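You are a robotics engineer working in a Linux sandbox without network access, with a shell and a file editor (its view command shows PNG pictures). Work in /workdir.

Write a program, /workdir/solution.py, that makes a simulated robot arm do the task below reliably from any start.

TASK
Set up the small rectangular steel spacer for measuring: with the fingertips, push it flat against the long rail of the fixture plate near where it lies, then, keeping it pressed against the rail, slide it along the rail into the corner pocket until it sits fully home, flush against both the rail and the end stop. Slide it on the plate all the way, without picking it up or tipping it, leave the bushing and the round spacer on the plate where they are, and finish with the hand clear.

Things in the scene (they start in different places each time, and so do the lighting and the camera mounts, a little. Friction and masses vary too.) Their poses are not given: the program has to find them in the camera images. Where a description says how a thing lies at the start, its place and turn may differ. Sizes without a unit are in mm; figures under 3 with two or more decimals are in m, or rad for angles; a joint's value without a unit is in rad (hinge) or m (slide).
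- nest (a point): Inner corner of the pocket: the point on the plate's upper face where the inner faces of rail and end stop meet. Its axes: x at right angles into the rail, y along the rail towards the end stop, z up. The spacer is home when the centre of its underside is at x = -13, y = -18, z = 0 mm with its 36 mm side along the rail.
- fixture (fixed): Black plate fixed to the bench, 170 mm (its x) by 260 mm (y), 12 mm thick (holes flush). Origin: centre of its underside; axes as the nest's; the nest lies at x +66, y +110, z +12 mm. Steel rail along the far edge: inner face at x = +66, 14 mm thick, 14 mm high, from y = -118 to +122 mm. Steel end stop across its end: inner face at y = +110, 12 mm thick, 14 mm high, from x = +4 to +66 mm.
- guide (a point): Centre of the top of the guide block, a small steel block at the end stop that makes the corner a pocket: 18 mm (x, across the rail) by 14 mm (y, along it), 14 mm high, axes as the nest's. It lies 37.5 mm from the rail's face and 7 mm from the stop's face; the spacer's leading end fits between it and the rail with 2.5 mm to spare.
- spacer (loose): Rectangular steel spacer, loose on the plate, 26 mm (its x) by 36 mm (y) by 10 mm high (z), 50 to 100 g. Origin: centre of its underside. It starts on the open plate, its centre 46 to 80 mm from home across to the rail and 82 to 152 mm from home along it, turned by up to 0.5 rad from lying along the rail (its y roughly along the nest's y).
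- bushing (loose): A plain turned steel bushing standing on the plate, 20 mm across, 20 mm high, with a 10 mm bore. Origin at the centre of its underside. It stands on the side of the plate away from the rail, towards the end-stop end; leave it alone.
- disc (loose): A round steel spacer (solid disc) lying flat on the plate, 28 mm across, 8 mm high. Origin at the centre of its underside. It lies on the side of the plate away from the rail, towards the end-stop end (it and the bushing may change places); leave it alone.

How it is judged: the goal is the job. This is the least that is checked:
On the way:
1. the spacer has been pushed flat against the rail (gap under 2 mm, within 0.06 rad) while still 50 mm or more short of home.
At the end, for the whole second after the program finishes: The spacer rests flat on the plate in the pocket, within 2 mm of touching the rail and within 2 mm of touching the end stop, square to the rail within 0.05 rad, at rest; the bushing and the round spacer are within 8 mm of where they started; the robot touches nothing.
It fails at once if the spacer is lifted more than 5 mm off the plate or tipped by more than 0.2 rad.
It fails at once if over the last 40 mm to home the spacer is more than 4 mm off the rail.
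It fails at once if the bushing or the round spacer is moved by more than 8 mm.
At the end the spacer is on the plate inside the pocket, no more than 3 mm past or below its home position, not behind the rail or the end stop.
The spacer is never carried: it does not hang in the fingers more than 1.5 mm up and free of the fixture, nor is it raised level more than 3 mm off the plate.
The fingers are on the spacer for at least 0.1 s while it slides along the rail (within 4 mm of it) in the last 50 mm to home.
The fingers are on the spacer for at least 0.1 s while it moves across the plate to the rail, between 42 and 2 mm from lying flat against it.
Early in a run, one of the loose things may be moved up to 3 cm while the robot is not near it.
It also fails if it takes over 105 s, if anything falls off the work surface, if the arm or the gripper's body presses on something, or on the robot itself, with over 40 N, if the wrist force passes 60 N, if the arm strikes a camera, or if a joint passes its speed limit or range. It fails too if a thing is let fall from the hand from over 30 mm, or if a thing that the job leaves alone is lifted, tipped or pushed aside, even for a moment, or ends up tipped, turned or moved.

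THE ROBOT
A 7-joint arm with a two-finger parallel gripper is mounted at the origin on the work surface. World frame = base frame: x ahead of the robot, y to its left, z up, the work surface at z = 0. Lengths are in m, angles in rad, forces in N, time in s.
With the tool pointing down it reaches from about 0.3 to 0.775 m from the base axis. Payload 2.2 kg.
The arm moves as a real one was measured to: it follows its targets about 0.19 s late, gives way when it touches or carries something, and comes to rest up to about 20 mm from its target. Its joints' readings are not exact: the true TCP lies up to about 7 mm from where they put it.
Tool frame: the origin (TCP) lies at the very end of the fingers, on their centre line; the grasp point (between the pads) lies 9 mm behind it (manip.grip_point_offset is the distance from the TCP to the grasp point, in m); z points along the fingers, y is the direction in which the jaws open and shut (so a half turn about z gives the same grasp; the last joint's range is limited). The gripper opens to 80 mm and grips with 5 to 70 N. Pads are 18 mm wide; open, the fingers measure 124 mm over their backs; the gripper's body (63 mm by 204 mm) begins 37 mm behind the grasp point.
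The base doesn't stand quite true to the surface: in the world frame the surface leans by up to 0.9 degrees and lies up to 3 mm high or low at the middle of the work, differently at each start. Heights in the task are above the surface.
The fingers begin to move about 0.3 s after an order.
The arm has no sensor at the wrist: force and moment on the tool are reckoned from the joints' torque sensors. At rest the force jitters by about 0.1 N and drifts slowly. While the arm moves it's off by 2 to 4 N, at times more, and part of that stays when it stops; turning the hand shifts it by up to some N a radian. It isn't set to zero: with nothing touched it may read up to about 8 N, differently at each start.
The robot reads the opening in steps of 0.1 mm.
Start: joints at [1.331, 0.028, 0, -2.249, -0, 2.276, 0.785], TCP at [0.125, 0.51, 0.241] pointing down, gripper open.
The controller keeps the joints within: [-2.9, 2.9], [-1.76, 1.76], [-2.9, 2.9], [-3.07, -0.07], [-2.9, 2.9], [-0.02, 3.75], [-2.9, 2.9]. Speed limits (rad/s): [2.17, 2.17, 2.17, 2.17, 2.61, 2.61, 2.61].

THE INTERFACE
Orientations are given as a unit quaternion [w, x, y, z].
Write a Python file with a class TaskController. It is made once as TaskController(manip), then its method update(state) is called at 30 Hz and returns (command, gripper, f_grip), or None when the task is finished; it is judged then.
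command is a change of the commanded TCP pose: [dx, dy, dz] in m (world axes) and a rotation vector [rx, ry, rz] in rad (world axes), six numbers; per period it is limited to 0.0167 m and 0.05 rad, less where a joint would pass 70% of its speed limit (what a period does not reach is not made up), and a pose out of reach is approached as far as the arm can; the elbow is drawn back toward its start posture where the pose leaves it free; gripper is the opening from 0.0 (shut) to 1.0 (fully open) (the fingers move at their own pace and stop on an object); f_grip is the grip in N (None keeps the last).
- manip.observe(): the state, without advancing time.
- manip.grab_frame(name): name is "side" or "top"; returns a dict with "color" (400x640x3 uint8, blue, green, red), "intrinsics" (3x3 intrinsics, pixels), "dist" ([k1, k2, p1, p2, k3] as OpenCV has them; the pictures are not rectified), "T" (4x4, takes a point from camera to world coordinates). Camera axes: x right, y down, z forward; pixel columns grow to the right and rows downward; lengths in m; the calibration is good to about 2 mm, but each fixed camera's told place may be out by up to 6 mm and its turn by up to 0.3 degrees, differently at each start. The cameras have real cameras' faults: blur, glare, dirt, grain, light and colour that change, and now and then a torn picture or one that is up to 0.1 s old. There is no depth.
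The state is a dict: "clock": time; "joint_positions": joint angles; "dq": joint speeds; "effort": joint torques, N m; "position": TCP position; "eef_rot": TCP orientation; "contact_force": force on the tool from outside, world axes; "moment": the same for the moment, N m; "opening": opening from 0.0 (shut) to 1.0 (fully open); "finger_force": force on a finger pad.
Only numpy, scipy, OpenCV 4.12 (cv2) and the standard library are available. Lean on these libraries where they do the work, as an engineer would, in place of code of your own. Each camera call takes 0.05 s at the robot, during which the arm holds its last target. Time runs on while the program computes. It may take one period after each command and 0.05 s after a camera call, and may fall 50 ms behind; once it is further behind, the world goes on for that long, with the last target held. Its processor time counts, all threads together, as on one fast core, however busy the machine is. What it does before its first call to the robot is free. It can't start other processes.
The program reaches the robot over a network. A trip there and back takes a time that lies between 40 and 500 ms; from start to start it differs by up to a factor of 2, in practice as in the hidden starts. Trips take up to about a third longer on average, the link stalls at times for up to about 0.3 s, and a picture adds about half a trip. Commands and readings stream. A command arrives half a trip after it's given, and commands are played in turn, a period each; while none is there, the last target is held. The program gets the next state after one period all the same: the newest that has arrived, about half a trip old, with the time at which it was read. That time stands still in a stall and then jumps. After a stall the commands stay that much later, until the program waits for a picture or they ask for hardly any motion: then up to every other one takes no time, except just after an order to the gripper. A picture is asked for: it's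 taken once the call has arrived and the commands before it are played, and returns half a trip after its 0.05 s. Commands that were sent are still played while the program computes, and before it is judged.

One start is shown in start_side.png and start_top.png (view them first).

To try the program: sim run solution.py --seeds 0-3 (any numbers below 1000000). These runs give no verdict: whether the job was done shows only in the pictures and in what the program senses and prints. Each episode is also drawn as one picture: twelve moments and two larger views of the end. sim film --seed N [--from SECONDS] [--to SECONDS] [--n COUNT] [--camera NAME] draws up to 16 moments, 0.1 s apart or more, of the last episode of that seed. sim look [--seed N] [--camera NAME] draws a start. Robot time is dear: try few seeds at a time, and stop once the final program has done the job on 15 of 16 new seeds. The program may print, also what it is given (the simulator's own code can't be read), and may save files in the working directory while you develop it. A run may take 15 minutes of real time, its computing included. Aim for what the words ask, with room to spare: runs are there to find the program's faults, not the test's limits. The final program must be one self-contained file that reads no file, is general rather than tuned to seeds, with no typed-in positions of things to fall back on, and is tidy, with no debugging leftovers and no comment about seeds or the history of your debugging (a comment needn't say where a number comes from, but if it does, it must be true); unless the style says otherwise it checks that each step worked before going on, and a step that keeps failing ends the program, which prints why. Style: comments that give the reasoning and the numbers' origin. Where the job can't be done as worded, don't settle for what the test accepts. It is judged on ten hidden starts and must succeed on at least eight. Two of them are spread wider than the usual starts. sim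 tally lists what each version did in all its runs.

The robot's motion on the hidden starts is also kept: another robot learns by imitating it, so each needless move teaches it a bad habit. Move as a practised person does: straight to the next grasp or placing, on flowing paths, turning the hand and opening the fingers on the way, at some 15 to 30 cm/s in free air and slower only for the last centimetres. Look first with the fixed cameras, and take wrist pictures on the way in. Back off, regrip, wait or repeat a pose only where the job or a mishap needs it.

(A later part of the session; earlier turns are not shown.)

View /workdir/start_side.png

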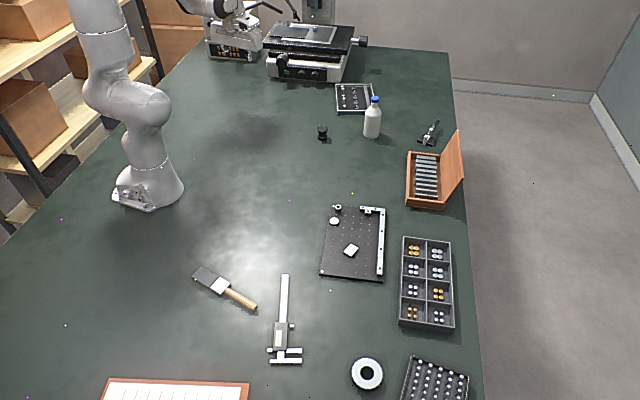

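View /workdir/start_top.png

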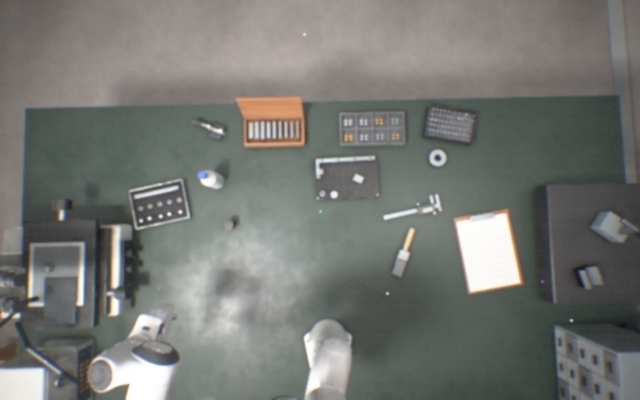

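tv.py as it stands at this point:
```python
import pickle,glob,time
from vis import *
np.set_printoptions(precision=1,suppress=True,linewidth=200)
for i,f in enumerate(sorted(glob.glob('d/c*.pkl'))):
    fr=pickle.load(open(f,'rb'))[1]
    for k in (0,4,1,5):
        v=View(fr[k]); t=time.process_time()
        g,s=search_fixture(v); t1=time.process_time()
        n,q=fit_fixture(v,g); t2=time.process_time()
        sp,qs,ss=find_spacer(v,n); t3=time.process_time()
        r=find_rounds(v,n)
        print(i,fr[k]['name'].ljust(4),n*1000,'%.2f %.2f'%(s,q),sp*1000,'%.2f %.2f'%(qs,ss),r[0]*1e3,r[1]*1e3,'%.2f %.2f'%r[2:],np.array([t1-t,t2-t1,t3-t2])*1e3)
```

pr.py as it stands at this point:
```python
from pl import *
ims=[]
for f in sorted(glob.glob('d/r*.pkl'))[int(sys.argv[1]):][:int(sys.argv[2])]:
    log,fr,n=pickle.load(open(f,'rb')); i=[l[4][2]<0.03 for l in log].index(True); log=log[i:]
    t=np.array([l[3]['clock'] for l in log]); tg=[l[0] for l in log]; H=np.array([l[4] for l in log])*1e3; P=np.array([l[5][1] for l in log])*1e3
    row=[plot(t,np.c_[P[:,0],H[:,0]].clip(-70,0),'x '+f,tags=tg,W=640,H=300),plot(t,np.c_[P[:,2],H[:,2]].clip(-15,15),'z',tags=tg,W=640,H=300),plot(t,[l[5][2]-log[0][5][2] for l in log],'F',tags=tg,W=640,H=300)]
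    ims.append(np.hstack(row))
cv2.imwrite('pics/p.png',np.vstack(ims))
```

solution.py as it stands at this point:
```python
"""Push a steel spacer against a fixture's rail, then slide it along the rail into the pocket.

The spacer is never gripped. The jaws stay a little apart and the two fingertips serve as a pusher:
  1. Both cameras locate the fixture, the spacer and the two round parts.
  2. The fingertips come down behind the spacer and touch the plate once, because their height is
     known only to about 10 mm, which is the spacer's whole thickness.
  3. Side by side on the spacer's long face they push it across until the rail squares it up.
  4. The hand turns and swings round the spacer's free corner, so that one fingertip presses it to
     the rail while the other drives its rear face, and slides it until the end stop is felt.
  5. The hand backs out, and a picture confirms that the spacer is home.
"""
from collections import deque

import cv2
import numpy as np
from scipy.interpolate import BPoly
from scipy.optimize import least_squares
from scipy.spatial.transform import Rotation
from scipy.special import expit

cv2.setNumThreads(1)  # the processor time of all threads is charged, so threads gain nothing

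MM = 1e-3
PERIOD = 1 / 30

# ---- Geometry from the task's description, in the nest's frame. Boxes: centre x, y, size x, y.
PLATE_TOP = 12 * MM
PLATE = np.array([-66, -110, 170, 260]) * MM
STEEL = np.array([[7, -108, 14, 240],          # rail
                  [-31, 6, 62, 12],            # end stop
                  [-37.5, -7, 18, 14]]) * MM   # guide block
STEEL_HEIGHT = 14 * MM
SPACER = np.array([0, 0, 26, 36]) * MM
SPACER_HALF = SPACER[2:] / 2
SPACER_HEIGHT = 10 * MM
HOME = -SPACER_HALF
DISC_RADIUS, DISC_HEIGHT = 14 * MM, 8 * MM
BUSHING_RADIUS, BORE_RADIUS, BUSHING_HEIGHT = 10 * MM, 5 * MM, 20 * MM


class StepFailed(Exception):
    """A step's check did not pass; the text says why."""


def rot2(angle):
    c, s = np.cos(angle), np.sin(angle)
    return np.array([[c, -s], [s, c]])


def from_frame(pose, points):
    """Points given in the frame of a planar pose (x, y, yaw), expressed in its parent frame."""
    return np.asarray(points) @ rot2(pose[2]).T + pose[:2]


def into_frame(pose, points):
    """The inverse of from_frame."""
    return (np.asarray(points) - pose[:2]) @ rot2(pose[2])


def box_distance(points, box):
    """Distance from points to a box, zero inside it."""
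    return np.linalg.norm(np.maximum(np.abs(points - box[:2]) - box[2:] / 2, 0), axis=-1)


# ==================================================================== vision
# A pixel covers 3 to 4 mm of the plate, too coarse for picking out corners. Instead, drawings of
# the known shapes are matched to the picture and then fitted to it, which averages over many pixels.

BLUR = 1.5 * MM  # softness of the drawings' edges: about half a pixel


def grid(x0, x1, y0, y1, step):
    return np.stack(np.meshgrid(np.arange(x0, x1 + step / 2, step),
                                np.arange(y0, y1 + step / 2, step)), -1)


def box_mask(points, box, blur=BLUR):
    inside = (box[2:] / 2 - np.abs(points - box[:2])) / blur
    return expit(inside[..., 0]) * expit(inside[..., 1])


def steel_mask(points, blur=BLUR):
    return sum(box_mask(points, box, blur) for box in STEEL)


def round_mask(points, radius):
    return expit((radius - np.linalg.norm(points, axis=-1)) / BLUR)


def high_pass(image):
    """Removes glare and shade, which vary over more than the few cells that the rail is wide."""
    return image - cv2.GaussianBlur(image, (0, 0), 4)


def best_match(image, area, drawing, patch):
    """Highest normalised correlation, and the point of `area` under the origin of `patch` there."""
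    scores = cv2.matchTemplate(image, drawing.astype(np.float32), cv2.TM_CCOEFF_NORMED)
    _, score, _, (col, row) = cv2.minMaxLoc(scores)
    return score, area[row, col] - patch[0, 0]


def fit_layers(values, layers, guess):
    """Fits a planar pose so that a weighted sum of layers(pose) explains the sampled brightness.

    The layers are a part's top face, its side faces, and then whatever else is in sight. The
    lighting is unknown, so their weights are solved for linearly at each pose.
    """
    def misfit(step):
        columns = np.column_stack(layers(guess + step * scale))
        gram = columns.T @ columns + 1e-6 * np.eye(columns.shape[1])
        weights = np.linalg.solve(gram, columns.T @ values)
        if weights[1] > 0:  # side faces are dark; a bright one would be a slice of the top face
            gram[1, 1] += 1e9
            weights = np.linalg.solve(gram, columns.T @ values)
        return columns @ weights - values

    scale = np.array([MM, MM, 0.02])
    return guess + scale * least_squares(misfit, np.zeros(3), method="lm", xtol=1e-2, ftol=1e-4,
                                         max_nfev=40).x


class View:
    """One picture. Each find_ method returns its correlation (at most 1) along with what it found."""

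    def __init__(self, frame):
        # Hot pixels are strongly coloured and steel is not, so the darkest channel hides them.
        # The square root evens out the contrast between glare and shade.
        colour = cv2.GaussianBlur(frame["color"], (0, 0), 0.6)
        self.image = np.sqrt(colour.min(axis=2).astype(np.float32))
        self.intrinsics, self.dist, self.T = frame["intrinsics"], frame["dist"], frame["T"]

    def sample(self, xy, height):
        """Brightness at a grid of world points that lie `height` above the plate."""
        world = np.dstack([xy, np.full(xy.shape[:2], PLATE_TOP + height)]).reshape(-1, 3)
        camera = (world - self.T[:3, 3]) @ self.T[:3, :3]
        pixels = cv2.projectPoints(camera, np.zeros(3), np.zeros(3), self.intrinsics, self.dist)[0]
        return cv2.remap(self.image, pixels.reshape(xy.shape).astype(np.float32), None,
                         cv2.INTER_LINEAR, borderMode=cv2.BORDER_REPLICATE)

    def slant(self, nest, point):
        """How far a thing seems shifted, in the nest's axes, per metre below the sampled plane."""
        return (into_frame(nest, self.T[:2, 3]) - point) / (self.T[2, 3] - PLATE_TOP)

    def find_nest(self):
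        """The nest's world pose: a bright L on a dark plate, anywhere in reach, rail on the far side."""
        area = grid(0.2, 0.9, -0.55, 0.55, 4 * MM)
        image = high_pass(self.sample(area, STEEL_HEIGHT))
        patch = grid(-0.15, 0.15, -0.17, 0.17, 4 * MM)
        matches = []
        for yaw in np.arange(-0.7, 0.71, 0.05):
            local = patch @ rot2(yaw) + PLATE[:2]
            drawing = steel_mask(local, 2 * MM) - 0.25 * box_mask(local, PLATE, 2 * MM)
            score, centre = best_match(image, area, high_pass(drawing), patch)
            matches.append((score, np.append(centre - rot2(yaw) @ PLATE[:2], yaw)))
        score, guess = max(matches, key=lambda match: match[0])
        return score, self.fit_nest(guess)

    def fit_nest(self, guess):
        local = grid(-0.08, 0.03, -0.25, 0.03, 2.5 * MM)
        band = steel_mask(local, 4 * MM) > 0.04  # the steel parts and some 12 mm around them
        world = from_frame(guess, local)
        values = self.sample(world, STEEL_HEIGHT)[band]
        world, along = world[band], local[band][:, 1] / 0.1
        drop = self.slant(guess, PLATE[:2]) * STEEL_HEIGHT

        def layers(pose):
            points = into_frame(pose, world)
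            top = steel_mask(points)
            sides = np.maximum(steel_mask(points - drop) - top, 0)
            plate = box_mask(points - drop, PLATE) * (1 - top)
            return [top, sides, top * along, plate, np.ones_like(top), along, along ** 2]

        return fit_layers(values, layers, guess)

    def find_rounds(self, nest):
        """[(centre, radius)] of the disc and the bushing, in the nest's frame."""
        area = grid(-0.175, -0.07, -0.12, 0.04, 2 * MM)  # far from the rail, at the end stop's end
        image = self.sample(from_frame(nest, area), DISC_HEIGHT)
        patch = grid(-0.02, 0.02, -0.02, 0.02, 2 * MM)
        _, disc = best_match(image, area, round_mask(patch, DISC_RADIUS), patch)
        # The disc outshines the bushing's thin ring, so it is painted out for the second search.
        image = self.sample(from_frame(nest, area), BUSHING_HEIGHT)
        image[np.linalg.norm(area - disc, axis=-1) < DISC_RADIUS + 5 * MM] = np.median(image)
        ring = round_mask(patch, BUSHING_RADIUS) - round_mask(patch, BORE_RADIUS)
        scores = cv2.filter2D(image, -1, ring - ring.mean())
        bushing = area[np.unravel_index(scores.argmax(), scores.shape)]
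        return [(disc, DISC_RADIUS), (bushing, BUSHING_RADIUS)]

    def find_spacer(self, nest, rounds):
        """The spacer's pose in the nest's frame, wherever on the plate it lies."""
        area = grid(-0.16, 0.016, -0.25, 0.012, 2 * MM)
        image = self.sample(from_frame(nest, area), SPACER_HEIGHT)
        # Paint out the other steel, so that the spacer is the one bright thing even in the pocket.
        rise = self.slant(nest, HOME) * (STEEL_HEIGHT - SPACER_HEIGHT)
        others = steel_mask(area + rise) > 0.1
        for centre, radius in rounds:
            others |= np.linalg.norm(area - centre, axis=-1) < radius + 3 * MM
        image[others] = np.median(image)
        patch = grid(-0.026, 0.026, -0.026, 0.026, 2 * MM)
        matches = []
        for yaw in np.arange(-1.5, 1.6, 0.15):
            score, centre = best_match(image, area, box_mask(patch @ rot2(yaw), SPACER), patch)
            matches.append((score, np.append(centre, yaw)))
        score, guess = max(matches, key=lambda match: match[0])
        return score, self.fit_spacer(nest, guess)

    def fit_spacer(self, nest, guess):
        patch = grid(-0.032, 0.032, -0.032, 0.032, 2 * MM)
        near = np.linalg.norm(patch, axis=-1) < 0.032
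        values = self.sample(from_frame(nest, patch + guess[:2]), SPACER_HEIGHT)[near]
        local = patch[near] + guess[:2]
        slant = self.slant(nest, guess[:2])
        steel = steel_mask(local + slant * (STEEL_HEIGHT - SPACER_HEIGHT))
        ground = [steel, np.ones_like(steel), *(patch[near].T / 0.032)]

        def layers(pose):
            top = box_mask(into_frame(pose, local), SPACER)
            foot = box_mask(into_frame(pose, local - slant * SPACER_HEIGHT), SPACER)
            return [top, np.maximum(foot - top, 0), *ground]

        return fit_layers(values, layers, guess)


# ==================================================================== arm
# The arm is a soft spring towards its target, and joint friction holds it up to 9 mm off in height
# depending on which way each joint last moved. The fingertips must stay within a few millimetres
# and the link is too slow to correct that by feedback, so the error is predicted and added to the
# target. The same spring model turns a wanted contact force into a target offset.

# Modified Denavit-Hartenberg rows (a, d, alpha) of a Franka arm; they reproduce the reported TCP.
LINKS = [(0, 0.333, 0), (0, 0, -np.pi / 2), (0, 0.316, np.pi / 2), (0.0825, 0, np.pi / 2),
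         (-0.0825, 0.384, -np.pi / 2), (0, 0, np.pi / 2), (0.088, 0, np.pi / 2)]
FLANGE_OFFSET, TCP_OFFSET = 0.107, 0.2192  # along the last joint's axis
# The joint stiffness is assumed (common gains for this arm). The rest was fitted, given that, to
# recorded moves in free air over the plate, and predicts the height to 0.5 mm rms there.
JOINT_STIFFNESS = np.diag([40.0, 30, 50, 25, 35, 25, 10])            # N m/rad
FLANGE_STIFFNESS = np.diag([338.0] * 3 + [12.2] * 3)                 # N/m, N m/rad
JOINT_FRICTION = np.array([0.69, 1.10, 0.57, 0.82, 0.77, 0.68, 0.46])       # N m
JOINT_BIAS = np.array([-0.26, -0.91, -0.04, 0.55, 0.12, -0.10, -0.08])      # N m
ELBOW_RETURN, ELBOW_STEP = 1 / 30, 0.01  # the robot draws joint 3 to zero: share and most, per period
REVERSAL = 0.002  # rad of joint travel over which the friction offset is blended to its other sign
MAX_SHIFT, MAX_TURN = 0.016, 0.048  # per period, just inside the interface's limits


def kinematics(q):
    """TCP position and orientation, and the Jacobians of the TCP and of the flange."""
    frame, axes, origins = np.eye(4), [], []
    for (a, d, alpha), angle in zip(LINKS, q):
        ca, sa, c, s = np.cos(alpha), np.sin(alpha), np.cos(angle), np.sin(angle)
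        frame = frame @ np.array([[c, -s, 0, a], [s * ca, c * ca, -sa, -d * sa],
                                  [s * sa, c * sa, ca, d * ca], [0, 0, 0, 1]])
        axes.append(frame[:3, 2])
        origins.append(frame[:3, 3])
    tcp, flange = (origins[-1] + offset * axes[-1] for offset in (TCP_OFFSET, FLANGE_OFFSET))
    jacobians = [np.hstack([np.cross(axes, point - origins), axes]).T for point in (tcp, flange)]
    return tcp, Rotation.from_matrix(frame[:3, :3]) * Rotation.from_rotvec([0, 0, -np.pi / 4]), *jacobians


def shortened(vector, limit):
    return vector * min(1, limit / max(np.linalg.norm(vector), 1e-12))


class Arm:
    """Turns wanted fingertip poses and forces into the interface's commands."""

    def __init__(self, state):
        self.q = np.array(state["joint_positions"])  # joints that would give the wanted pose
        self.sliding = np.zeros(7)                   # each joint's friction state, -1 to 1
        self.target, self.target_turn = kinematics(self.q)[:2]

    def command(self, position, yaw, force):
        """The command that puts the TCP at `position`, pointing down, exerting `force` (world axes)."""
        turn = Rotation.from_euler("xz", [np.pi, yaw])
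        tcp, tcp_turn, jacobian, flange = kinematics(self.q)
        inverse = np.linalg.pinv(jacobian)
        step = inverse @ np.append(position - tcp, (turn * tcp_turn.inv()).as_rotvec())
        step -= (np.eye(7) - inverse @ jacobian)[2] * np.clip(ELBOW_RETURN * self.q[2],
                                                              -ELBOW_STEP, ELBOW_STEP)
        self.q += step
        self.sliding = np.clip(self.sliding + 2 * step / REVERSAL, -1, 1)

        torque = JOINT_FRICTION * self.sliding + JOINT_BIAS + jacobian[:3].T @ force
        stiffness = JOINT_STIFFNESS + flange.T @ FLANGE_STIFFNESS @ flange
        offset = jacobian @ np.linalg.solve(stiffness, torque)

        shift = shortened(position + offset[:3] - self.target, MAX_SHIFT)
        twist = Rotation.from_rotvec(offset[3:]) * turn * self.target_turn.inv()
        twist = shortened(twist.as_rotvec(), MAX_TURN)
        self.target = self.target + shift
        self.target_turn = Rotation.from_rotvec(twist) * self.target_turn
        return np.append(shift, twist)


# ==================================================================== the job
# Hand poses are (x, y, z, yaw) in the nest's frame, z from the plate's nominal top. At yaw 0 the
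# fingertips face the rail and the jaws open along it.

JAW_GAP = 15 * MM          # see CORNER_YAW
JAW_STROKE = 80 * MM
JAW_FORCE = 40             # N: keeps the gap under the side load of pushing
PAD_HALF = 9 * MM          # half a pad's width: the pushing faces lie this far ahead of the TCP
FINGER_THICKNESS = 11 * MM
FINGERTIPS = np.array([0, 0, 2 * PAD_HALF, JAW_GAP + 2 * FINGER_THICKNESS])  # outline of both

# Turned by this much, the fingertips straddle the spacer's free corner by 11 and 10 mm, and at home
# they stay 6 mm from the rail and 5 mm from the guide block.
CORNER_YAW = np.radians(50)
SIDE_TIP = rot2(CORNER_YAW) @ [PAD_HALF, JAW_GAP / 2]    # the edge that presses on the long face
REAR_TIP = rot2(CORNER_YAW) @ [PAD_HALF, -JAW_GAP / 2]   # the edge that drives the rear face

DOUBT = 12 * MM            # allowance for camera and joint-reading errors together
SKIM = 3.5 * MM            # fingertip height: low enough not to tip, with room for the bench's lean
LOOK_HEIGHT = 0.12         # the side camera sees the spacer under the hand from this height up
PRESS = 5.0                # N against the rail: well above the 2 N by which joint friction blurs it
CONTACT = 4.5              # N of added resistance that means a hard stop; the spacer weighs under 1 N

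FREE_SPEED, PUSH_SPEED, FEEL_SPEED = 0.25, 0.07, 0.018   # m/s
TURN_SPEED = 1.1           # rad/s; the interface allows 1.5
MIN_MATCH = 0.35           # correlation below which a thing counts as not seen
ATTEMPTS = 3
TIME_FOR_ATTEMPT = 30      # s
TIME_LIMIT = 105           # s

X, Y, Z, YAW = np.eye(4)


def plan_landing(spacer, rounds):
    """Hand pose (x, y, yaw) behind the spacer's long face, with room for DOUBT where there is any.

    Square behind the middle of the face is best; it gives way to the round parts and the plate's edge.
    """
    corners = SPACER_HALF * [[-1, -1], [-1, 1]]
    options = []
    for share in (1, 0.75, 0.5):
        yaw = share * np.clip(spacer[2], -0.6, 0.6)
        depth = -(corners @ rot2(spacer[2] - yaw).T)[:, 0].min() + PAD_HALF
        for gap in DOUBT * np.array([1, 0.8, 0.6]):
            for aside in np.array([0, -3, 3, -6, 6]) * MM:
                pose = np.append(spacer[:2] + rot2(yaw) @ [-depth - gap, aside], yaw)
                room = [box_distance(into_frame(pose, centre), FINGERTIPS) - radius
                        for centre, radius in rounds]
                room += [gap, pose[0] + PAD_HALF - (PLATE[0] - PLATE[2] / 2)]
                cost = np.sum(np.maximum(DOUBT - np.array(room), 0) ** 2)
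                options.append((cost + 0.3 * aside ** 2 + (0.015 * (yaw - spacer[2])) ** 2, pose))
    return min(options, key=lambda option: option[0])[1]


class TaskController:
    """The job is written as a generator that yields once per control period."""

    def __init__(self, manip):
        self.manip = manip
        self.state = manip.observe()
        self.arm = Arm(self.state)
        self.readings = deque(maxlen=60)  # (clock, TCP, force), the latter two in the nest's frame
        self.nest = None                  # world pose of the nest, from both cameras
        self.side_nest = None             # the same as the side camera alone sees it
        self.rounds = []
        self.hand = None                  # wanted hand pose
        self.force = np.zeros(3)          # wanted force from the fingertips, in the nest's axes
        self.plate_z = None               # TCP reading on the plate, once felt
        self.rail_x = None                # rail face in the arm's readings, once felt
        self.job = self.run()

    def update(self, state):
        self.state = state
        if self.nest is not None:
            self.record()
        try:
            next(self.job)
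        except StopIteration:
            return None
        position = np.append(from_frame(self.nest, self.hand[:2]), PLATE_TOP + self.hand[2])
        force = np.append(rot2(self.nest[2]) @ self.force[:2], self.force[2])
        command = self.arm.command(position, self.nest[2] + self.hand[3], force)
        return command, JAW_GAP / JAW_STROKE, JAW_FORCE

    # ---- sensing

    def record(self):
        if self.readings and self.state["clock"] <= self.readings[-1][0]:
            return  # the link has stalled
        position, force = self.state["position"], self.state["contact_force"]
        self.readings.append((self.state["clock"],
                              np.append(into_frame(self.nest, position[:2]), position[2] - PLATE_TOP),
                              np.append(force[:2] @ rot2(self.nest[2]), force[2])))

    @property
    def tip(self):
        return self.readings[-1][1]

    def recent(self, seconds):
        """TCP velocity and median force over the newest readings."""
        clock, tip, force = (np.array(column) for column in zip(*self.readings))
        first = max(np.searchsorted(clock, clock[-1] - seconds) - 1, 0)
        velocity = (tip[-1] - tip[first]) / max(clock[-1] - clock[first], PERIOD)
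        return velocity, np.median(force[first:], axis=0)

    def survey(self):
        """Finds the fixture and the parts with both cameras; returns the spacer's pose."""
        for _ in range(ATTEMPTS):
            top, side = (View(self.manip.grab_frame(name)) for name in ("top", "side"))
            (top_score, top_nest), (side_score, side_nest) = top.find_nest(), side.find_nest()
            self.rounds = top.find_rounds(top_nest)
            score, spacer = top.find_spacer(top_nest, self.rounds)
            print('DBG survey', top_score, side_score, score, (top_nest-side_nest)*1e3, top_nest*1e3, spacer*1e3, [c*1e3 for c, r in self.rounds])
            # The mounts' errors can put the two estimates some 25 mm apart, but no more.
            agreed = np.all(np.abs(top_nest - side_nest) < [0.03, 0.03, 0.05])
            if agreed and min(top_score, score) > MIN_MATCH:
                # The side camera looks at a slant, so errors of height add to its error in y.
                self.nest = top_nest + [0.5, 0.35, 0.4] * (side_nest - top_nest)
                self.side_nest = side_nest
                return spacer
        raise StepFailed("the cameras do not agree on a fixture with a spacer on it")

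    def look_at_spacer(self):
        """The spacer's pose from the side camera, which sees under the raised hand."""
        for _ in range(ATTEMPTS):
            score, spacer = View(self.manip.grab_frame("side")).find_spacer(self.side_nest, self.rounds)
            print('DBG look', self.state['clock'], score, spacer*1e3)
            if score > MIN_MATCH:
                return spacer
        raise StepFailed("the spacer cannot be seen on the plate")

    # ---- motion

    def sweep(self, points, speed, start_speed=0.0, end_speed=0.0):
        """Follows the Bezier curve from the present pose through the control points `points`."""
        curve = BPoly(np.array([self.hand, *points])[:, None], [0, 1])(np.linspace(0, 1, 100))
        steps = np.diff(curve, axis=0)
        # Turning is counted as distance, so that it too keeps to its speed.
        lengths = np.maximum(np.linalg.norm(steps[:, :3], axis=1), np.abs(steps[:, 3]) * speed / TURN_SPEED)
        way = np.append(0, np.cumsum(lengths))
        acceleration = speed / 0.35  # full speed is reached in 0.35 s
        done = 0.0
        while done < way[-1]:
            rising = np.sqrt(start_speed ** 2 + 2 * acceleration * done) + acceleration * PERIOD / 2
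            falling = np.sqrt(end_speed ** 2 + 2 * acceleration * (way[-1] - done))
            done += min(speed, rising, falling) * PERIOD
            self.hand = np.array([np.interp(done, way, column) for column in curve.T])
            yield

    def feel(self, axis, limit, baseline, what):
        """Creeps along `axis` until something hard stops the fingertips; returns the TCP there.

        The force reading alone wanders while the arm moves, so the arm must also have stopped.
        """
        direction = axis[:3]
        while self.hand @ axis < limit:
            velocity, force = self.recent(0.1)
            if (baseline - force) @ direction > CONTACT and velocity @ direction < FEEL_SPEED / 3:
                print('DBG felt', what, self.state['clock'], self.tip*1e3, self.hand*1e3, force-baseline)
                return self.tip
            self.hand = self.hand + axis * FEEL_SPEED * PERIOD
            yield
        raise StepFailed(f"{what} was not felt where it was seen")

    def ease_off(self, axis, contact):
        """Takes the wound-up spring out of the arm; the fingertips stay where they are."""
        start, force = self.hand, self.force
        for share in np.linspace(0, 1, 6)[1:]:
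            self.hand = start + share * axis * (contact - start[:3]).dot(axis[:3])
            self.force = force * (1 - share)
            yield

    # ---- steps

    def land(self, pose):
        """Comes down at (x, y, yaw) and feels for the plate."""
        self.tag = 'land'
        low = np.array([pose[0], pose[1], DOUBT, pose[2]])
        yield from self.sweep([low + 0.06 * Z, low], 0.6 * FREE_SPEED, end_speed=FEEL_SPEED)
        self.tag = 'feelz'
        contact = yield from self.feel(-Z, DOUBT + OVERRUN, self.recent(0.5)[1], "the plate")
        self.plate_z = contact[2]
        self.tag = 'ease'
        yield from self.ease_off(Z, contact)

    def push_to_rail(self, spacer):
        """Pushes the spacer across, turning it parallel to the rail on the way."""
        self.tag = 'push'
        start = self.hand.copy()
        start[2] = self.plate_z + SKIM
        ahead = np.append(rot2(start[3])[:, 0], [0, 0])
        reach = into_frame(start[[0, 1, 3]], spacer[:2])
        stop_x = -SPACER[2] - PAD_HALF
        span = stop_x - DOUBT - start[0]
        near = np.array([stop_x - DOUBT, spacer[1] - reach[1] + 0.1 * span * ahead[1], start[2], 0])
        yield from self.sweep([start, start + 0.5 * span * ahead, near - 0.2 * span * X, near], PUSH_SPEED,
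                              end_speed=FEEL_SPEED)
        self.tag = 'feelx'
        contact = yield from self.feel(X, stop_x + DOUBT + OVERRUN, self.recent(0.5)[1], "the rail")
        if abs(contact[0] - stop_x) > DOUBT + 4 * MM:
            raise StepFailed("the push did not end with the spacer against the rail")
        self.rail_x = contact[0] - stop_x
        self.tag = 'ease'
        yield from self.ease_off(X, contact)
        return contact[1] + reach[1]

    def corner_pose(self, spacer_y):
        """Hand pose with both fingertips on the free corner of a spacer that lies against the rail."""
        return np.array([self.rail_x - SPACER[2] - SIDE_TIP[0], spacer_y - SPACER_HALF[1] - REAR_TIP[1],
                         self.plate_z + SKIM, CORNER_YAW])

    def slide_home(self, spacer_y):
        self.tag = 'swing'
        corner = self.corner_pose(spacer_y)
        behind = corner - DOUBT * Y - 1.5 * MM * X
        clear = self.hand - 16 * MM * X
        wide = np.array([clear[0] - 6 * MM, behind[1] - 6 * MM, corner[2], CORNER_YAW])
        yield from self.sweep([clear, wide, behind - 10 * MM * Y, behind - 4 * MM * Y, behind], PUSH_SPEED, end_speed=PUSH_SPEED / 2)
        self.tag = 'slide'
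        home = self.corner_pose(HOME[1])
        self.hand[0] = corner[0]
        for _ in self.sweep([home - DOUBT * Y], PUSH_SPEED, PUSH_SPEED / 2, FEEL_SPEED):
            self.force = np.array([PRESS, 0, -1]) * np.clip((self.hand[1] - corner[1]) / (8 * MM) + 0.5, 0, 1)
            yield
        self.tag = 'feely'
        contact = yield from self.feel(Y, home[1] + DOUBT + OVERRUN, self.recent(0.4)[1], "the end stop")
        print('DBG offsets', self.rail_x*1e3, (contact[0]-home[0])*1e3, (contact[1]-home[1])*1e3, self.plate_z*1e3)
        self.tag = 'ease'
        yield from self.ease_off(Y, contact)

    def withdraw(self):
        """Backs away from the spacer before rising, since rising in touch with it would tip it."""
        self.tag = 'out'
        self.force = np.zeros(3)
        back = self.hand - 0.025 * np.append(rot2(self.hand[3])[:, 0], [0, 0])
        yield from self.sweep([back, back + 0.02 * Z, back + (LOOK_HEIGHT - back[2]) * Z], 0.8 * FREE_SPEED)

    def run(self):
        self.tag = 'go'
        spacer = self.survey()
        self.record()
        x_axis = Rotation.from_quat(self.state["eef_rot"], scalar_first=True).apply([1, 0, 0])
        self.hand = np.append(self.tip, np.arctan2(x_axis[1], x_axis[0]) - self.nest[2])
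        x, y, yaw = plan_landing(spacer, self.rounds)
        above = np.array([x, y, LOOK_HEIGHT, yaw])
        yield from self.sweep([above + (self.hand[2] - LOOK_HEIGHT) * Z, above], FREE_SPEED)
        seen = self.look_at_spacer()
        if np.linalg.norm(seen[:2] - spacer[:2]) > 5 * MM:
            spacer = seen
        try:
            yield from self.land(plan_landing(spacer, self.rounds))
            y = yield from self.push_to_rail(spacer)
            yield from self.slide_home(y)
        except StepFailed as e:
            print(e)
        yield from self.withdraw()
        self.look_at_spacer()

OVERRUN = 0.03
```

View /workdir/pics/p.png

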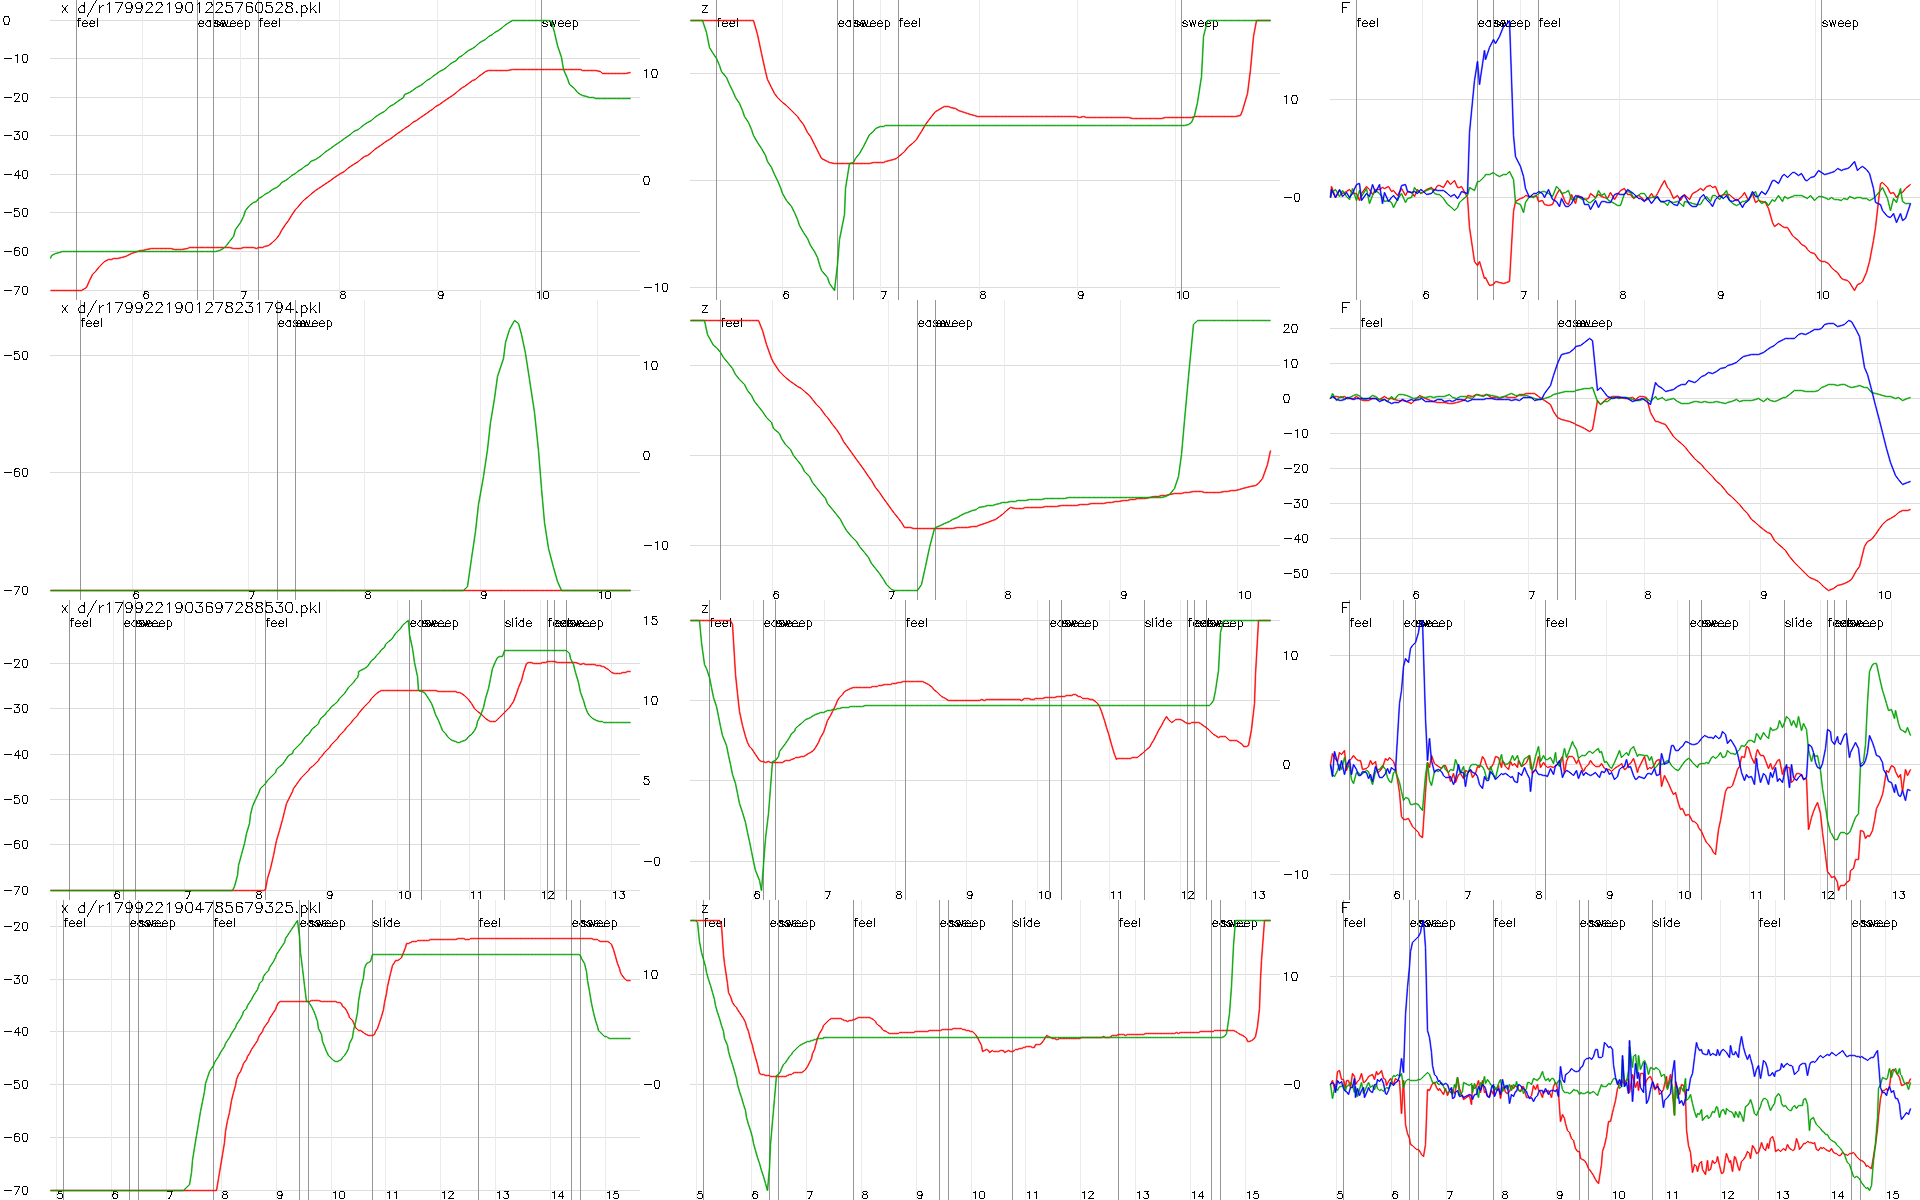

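```bash
cd /workdir; python3 - <<'E'
s=open('solution.py').read()
a=s.index("    def find_rounds"); b=s.index("    def fit_spacer")
s=s[:a]+'''    def find_spacer(self, nest, expected, radius, rounds=()):
        """The spacer's pose in the nest's frame, looked for within `radius` of `expected`."""
        margin = radius + 0.026
        low = np.maximum(expected - margin, PLATE[:2] - PLATE[2:] / 2 - 0.01)
        high = np.minimum(expected + margin, 0.016)
        area = grid(low[0], high[0], low[1], high[1], 2 * MM)
        image = self.sample(from_frame(nest, area), SPACER_HEIGHT)
        # Paint out the other steel, so that the spacer is the one bright thing even in the pocket.
        others = steel_mask(area + self.slant(nest, HOME) * (STEEL_HEIGHT - SPACER_HEIGHT)) > 0.1
        for centre, size in rounds:
            others |= np.linalg.norm(area - centre, axis=-1) < size + 3 * MM
        image[others] = np.median(image[~others])
        patch = grid(-0.026, 0.026, -0.026, 0.026, 2 * MM)
        matches = []
        for yaw in np.arange(-1.5, 1.6, 0.15):
            score, centre = best_match(image, area, box_mask(patch @ rot2(yaw), SPACER), patch)
            matches.append((score, np.append(centre, yaw)))
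        score, guess = max(matches, key=lambda match: match[0])
        return score, self.fit_spacer(nest, guess)

    def find_rounds(self, nest, spacer):
        """[(centre, radius)] of the disc and the bushing in the nest's frame, from the top camera."""
        area = grid(-0.175, -0.07, -0.12, 0.04, 2 * MM)  # far from the rail, at the end stop's end
        image = self.sample(from_frame(nest, area), SPACER_HEIGHT)
        dark = np.median(image[box_distance(area, PLATE) == 0])
        image[box_distance(into_frame(spacer, area), SPACER) < 5 * MM] = dark
        patch = grid(-0.02, 0.02, -0.02, 0.02, 2 * MM)
        _, disc = best_match(image, area, round_mask(patch, DISC_RADIUS), patch)
        # The disc outshines the bushing's thin ring, so it is painted out for the second search.
        image[np.linalg.norm(area - disc, axis=-1) < DISC_RADIUS + 5 * MM] = dark
        ring = round_mask(patch, BUSHING_RADIUS) - round_mask(patch, BORE_RADIUS)
        scores = cv2.filter2D(image, -1, ring - ring.mean()) * box_mask(area, PLATE)
        bushing = area[np.unravel_index(scores.argmax(), scores.shape)]
        bushing = bushing + self.slant(nest, bushing) * (BUSHING_HEIGHT - SPACER_HEIGHT)
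        return [(disc, DISC_RADIUS), (bushing, BUSHING_RADIUS)]

'''+s[b:]
s=s.replace('''            self.rounds = top.find_rounds(top_nest)
            score, spacer = top.find_spacer(top_nest, self.rounds)
''','''            score, spacer = top.find_spacer(top_nest, PLATE[:2], WHOLE_PLATE)
            self.rounds = top.find_rounds(top_nest, spacer)
''').replace("BLUR = 1.5 * MM ","WHOLE_PLATE = 0.15  # a search radius that covers the plate from its centre\nBLUR = 1.5 * MM ")
open('solution.py','w').write(s)
E
cat > tv.py <<'E'
import pickle,glob,time
from solution import *
np.set_printoptions(precision=0,suppress=True,linewidth=220)
ims=[]
for i,f in enumerate(sorted(glob.glob('d/*.pkl'))):
    fr=pickle.load(open(f,'rb'))[1]
    T=[x for x in fr if x['name']=='top']; S=[x for x in fr if x['name']=='side']
    t=View(T[0]); s=View(S[0]); a,tn=t.find_nest(); b,sn=s.find_nest()
    c,sp=t.find_spacer(tn,PLATE[:2],WHOLE_PLATE); r=t.find_rounds(tn,sp)
    d,s2=s.find_spacer(sn,sp[:2],0.04,r); e,s3=View(S[1]).find_spacer(sn,sp[:2],0.04,r)
    print(i,f[2],'%.2f %.2f %.2f %.2f %.2f'%(a,b,c,d,e),(tn-sn)*1e3,sp*1e3,(s2-sp)*1e3,(s3-s2)*1e3,r[0][0]*1e3,r[1][0]*1e3,plan_landing(sp,r)*1e3)
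    A=grid(-.17,.03,-.2,.04,.001); t.image=T[0]['color']; im=t.sample(from_frame(tn,A),0.01); px=lambda p:((p-A[0,0])/.001).round().astype('i4')
    C=np.array([[1,1],[1,-1],[-1,-1],[-1,1]])
    cv2.polylines(im,[px(from_frame(sp,C*SPACER_HALF))],True,(0,255,0)); cv2.polylines(im,[px(from_frame(plan_landing(sp,r),C*FINGERTIPS[2:]/2))],True,(0,0,255))
    for cc,rr in r: cv2.circle(im,tuple(int(v) for v in px(cc)),int(rr*1e3),(255,0,0))
    ims.append(im[::-1])
while len(ims)%8: ims.append(ims[0]*0)
cv2.imwrite('pics/p.png',np.vstack([np.hstack(ims[k:k+8]) for k in range(0,len(ims),8)][-5:]))
E
python3 tv.py
cp solution.py ex3.py; cat >> ex3.py <<'E'
class TaskController(TaskController):
    def run(self):
        spacer = self.survey(); self.record()
        x_axis = Rotation.from_quat(self.state["eef_rot"], scalar_first=True).apply([1, 0, 0])
        self.hand = np.append(self.tip, np.arctan2(x_axis[1], x_axis[0]) - self.nest[2])
        above=np.array([-.04,-.2,.12,0])
        yield from self.sweep([above+.1*Z,above],.25)
        yield from self.land([-.04,-.2,0])
        for a in (0,25,50,70,90,0):
            p=np.array([-.04,-.2,self.plate_z+SKIM,np.radians(a)])
            yield from self.sweep([p-self.hand[3]*0*X-(p[3]-self.hand[3])*YAW,p],.05)
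            for i in range(20): yield
            c=yield from self.feel(X,.03,self.recent(.3)[1],'rail %d'%a)
            yield from self.ease_off(X,c)
E
sim run ex3.py --seeds 1,3 | grep -v drawn
```

View /workdir/pics/p.png

```text
0 c 0.74 0.56 0.97 0.77 0.77 [  7.   0. -12.] [ -65. -108.  239.] [ -1.   0. -21.] [ 0. -0.  1.] [-125.    0.] [-119.  -57.] [ -98. -116.  239.]
1 c 0.73 0.64 0.98 0.92 0.92 [-7. 16.  3.] [ -73. -110. -119.] [ -0.   1. -33.] [ 0.  0. -2.] [-129.  -52.] [-125.   -8.] [-107. -106. -119.]
2 c 0.71 0.66 0.97 0.93 0.93 [-1.  4. -4.] [ -90. -141. -316.] [  1.   1. -33.] [-0. -0.  1.] [-121.  -12.] [-128.  -51.] [-123. -130. -316.]
3 c 0.74 0.63 0.97 0.90 0.92 [-1.  1. -9.] [ -72. -143. -314.] [ -2.  -0. -27.] [-0. -0.  6.] [-125.  -48.] [-118.   -6.] [-104. -133. -314.]
4 c 0.72 0.58 0.97 0.94 0.94 [ 1. -0. -9.] [ -76. -122.   29.] [-0. -1.  7.] [-0.  0.  2.] [-129.  -12.] [-127.  -47.] [-110. -123.   29.]
5 c 0.64 0.42 0.98 0.84 0.84 [ 3. -5. -0.] [ -65. -142.  -25.] [  2.  -4. -36.] [-0. -0.  2.] [-127.  -50.] [-118.  -10.] [ -99. -142.  -25.]
6 c 0.69 0.66 0.96 0.93 0.93 [-5. -8.  7.] [ -59. -111.  242.] [  0.  -2. -52.] [-0. -0.  2.] [-119.    0.] [-125.  -55.] [ -92. -119.  242.]
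7 c 0.66 0.57 0.96 0.90 0.91 [ 3. -8. -4.] [ -83. -110.  350.] [ -1.  -2. -13.] [0. 0. 3.] [-129.  -54.] [-120.   -7.] [-115. -121.  350.]
8 c 0.69 0.64 0.96 0.95 0.95 [2. 7. 0.] [ -64. -143. -121.] [  1.   0. -18.] [ 0.  0. -1.] [-131.  -54.] [-133.   -7.] [ -97. -138. -121.]
9 c 0.69 0.67 0.95 0.92 0.92 [12.  3. -4.] [ -69. -105.  422.] [  1.  -1. -21.] [-0. -0. -0.] [-133.  -48.] [-134.   -8.] [-100. -119.  422.]
10 c 0.71 0.62 0.97 0.95 0.95 [  2. -10.  -9.] [ -75. -160.  327.] [-2. -1.  4.] [ 0. -0. -1.] [-123.  -48.] [-127.    1.] [-108. -171.  327.]
11 c 0.71 0.67 0.97 0.91 0.93 [-8.  0. -2.] [ -77. -107. -155.] [-1. -0.  9.] [0. 0. 2.] [-121.  -56.] [-133.  -13.] [-110. -101. -155.]
12 e 0.73 0.64 0.98 0.92 0.89 [-7. 16.  3.] [ -73. -110. -119.] [ -0.   1. -33.] [  0.  -0. -20.] [-129.  -52.] [-125.   -8.] [-107. -106. -119.]
13 e 0.71 0.66 0.97 0.93 0.92 [-1.  4. -4.] [ -90. -141. -316.] [  1.   1. -33.] [ 0. -0.  2.] [-121.  -12.] [-128.  -51.] [-123. -130. -316.]
14 e 0.72 0.58 0.97 0.94 0.94 [ 1. -0. -8.] [ -76. -122.   39.] [-0. -1. -2.] [-0. -0.  1.] [-129.  -12.] [-127.  -47.] [-110. -123.   39.]
15 e 0.74 0.56 0.97 0.77 0.79 [  7.   0. -12.] [ -65. -108.  239.] [ -1.   0. -22.] [-0.  0.  3.] [-125.    0.] [-119.  -57.] [ -98. -116.  239.]
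16 e 0.70 0.71 0.96 0.96 0.97 [ 9.  1. -7.] [ -81. -152. -380.] [ -0.  -0. -16.] [0. 0. 2.] [-131.  -54.] [-117.   -0.] [-112. -140. -380.]
17 e 0.69 0.47 0.97 0.85 0.86 [ 9.  2. -2.] [ -81. -142.  295.] [  0.  -1. -45.] [ 0.  1. 22.] [-119.  -48.] [-125.   -7.] [-114. -152.  295.]
18 e 0.74 0.66 0.97 0.94 0.94 [-0. 10.  2.] [ -86. -148. -162.] [ 1.  1. 83.] [ 0. -0.  0.] [-127.  -56.] [-122.   -0.] [-119. -143. -162.]
19 e 0.71 0.75 0.96 0.96 0.95 [ 1.  4. -3.] [ -74. -160. -159.] [ 0.  0. 10.] [0. 0. 9.] [-123.  -48.] [-125.    1.] [-107. -155. -159.]
20 r 0.71 0.58 0.97 0.93 0.93 [ 1. -0. -8.] [ -76. -122.   25.] [ 0. -1. 13.] [-0.  0.  0.] [-129.  -12.] [-127.  -47.] [-110. -123.   25.]
21 r 0.73 0.64 0.98 0.92 0.90 [-7. 16.  3.] [ -73. -110. -114.] [ -0.   1. -40.] [  0.  -0. -13.] [-129.  -52.] [-127.   -8.] [-107. -107. -114.]
22 r 0.74 0.56 0.97 0.77 0.81 [  7.   0. -12.] [ -65. -108.  238.] [ -1.   0. -18.] [-1.  1.  3.] [-125.    0.] [-119.  -57.] [ -98. -116.  238.]
23 r 0.71 0.66 0.97 0.93 0.93 [-1.  4. -4.] [ -90. -141. -314.] [  1.   1. -29.] [ 0. -0. -2.] [-121.  -12.] [-128.  -51.] [-123. -130. -314.]
seed 1: ran (30.22 s, 0.12 s of it while the program computed)
  peaks (forces smoothed over 0.04 s; joint_speed as a share of its limit): {'wrist_N': 14.35, 'joint_speed': 0.37}
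  printed:
    DBG survey 0.7264960408210754 0.643916130065918 0.9751489758491516 [-7.33786777 15.92756317  2.80185987] [597.19945944  37.39437808 -23.31272423] [ -72.84302274 -110.4791589  -114.33691434] [array([-129.,  -52.]), array([-127.21937326,   -8.1900327 ])]
    DBG felt the plate 6.4 [ -39.81441551 -199.92418223    3.39243794] [ -40.  -200.    -7.2    0. ] [-6.52268002  2.10565483  8.33742329]
    DBG felt rail 0 10.2667 [  -5.34711305 -199.17175751    7.2035515 ] [   9.8        -200.            6.89243794    0.        ] [-4.50364344  0.01254474  1.76304635]
    DBG felt rail 25 14.2667 [ -13.15394941 -199.59636927    5.37842858] [  -3.4        -200.            6.89243794  436.332313  ] [-4.6734746   1.43223177  1.50366873]
    DBG felt rail 50 17.8083 [ -18.75263088 -200.00732326    3.82994886] [  -9.4        -200.            6.89243794  872.664626  ] [-4.70097129  1.5457219   1.32974873]
    DBG felt rail 70 20.7667 [ -20.4873962  -201.31657047    3.46602717] [ -17.2        -200.            6.89243794 1221.7304764 ] [-7.09679372 -0.47147479  2.49684307]
    DBG felt rail 90 23.8 [ -19.40117605 -201.01644545    3.58229604] [ -15.4        -200.            6.89243794 1570.79632679] [-4.87054707  0.5368414   0.61266313]
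    DBG felt rail 0 28.5333 [  -5.90315118 -200.22075256    3.83724831] [  -2.8        -200.            6.89243794    0.        ] [-5.16735993 -1.25579277  2.83800645]
seed 3: ran (27.84 s, 0.12 s of it while the program computed)
  peaks (forces smoothed over 0.04 s; joint_speed as a share of its limit): {'wrist_N': 13.15, 'joint_speed': 0.37}
  printed:
    DBG survey 0.712751567363739 0.6620737314224243 0.969465434551239 [-1.31947394  4.44183612 -3.98392537] [649.91990676 134.6382723   49.10808455] [ -90.33186772 -140.65424441 -314.1591576 ] [array([-121.,  -12.]), array([-127.78791629,  -50.58234817])]
    DBG felt the plate 6.1417 [ -40.06719443 -199.91077346    2.73831571] [ -40. -200.   -6.    0.] [-3.17166213  1.76067158  5.04576373]
    DBG felt rail 0 9.875 [  -8.62811805 -199.23444569    6.40270631] [   7.4        -200.            6.23831571    0.        ] [-4.87241491  0.61278543  1.55180898]
    DBG felt rail 25 13.8083 [ -16.52073906 -200.43463153    4.49432446] [  -4.         -200.            6.23831571  436.332313  ] [-5.88308889  0.77953046  2.20955688]
    DBG felt rail 50 16.9083 [ -22.12737423 -200.95351651    4.07244881] [ -16.6        -200.            6.23831571  872.664626  ] [-6.88261123  0.84277002  1.56755552]
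    DBG felt rail 70 19.7417 [ -23.72425161 -203.22059972    3.96707586] [ -18.4        -200.            6.23831571 1221.7304764 ] [-6.15725606  1.07311254  0.04643517]
    DBG felt rail 90 22.6333 [ -22.788072   -206.39294407    4.12634728] [ -17.2        -200.            6.23831571 1570.79632679] [-6.46289207  0.56460175  0.04573393]
    DBG felt rail 0 26.1083 [ -23.42307302 -197.19811058    3.85038132] [ -25.         -200.            6.23831571    0.        ] [-4.95080019 -0.12984241  2.40783922]
2 run
```

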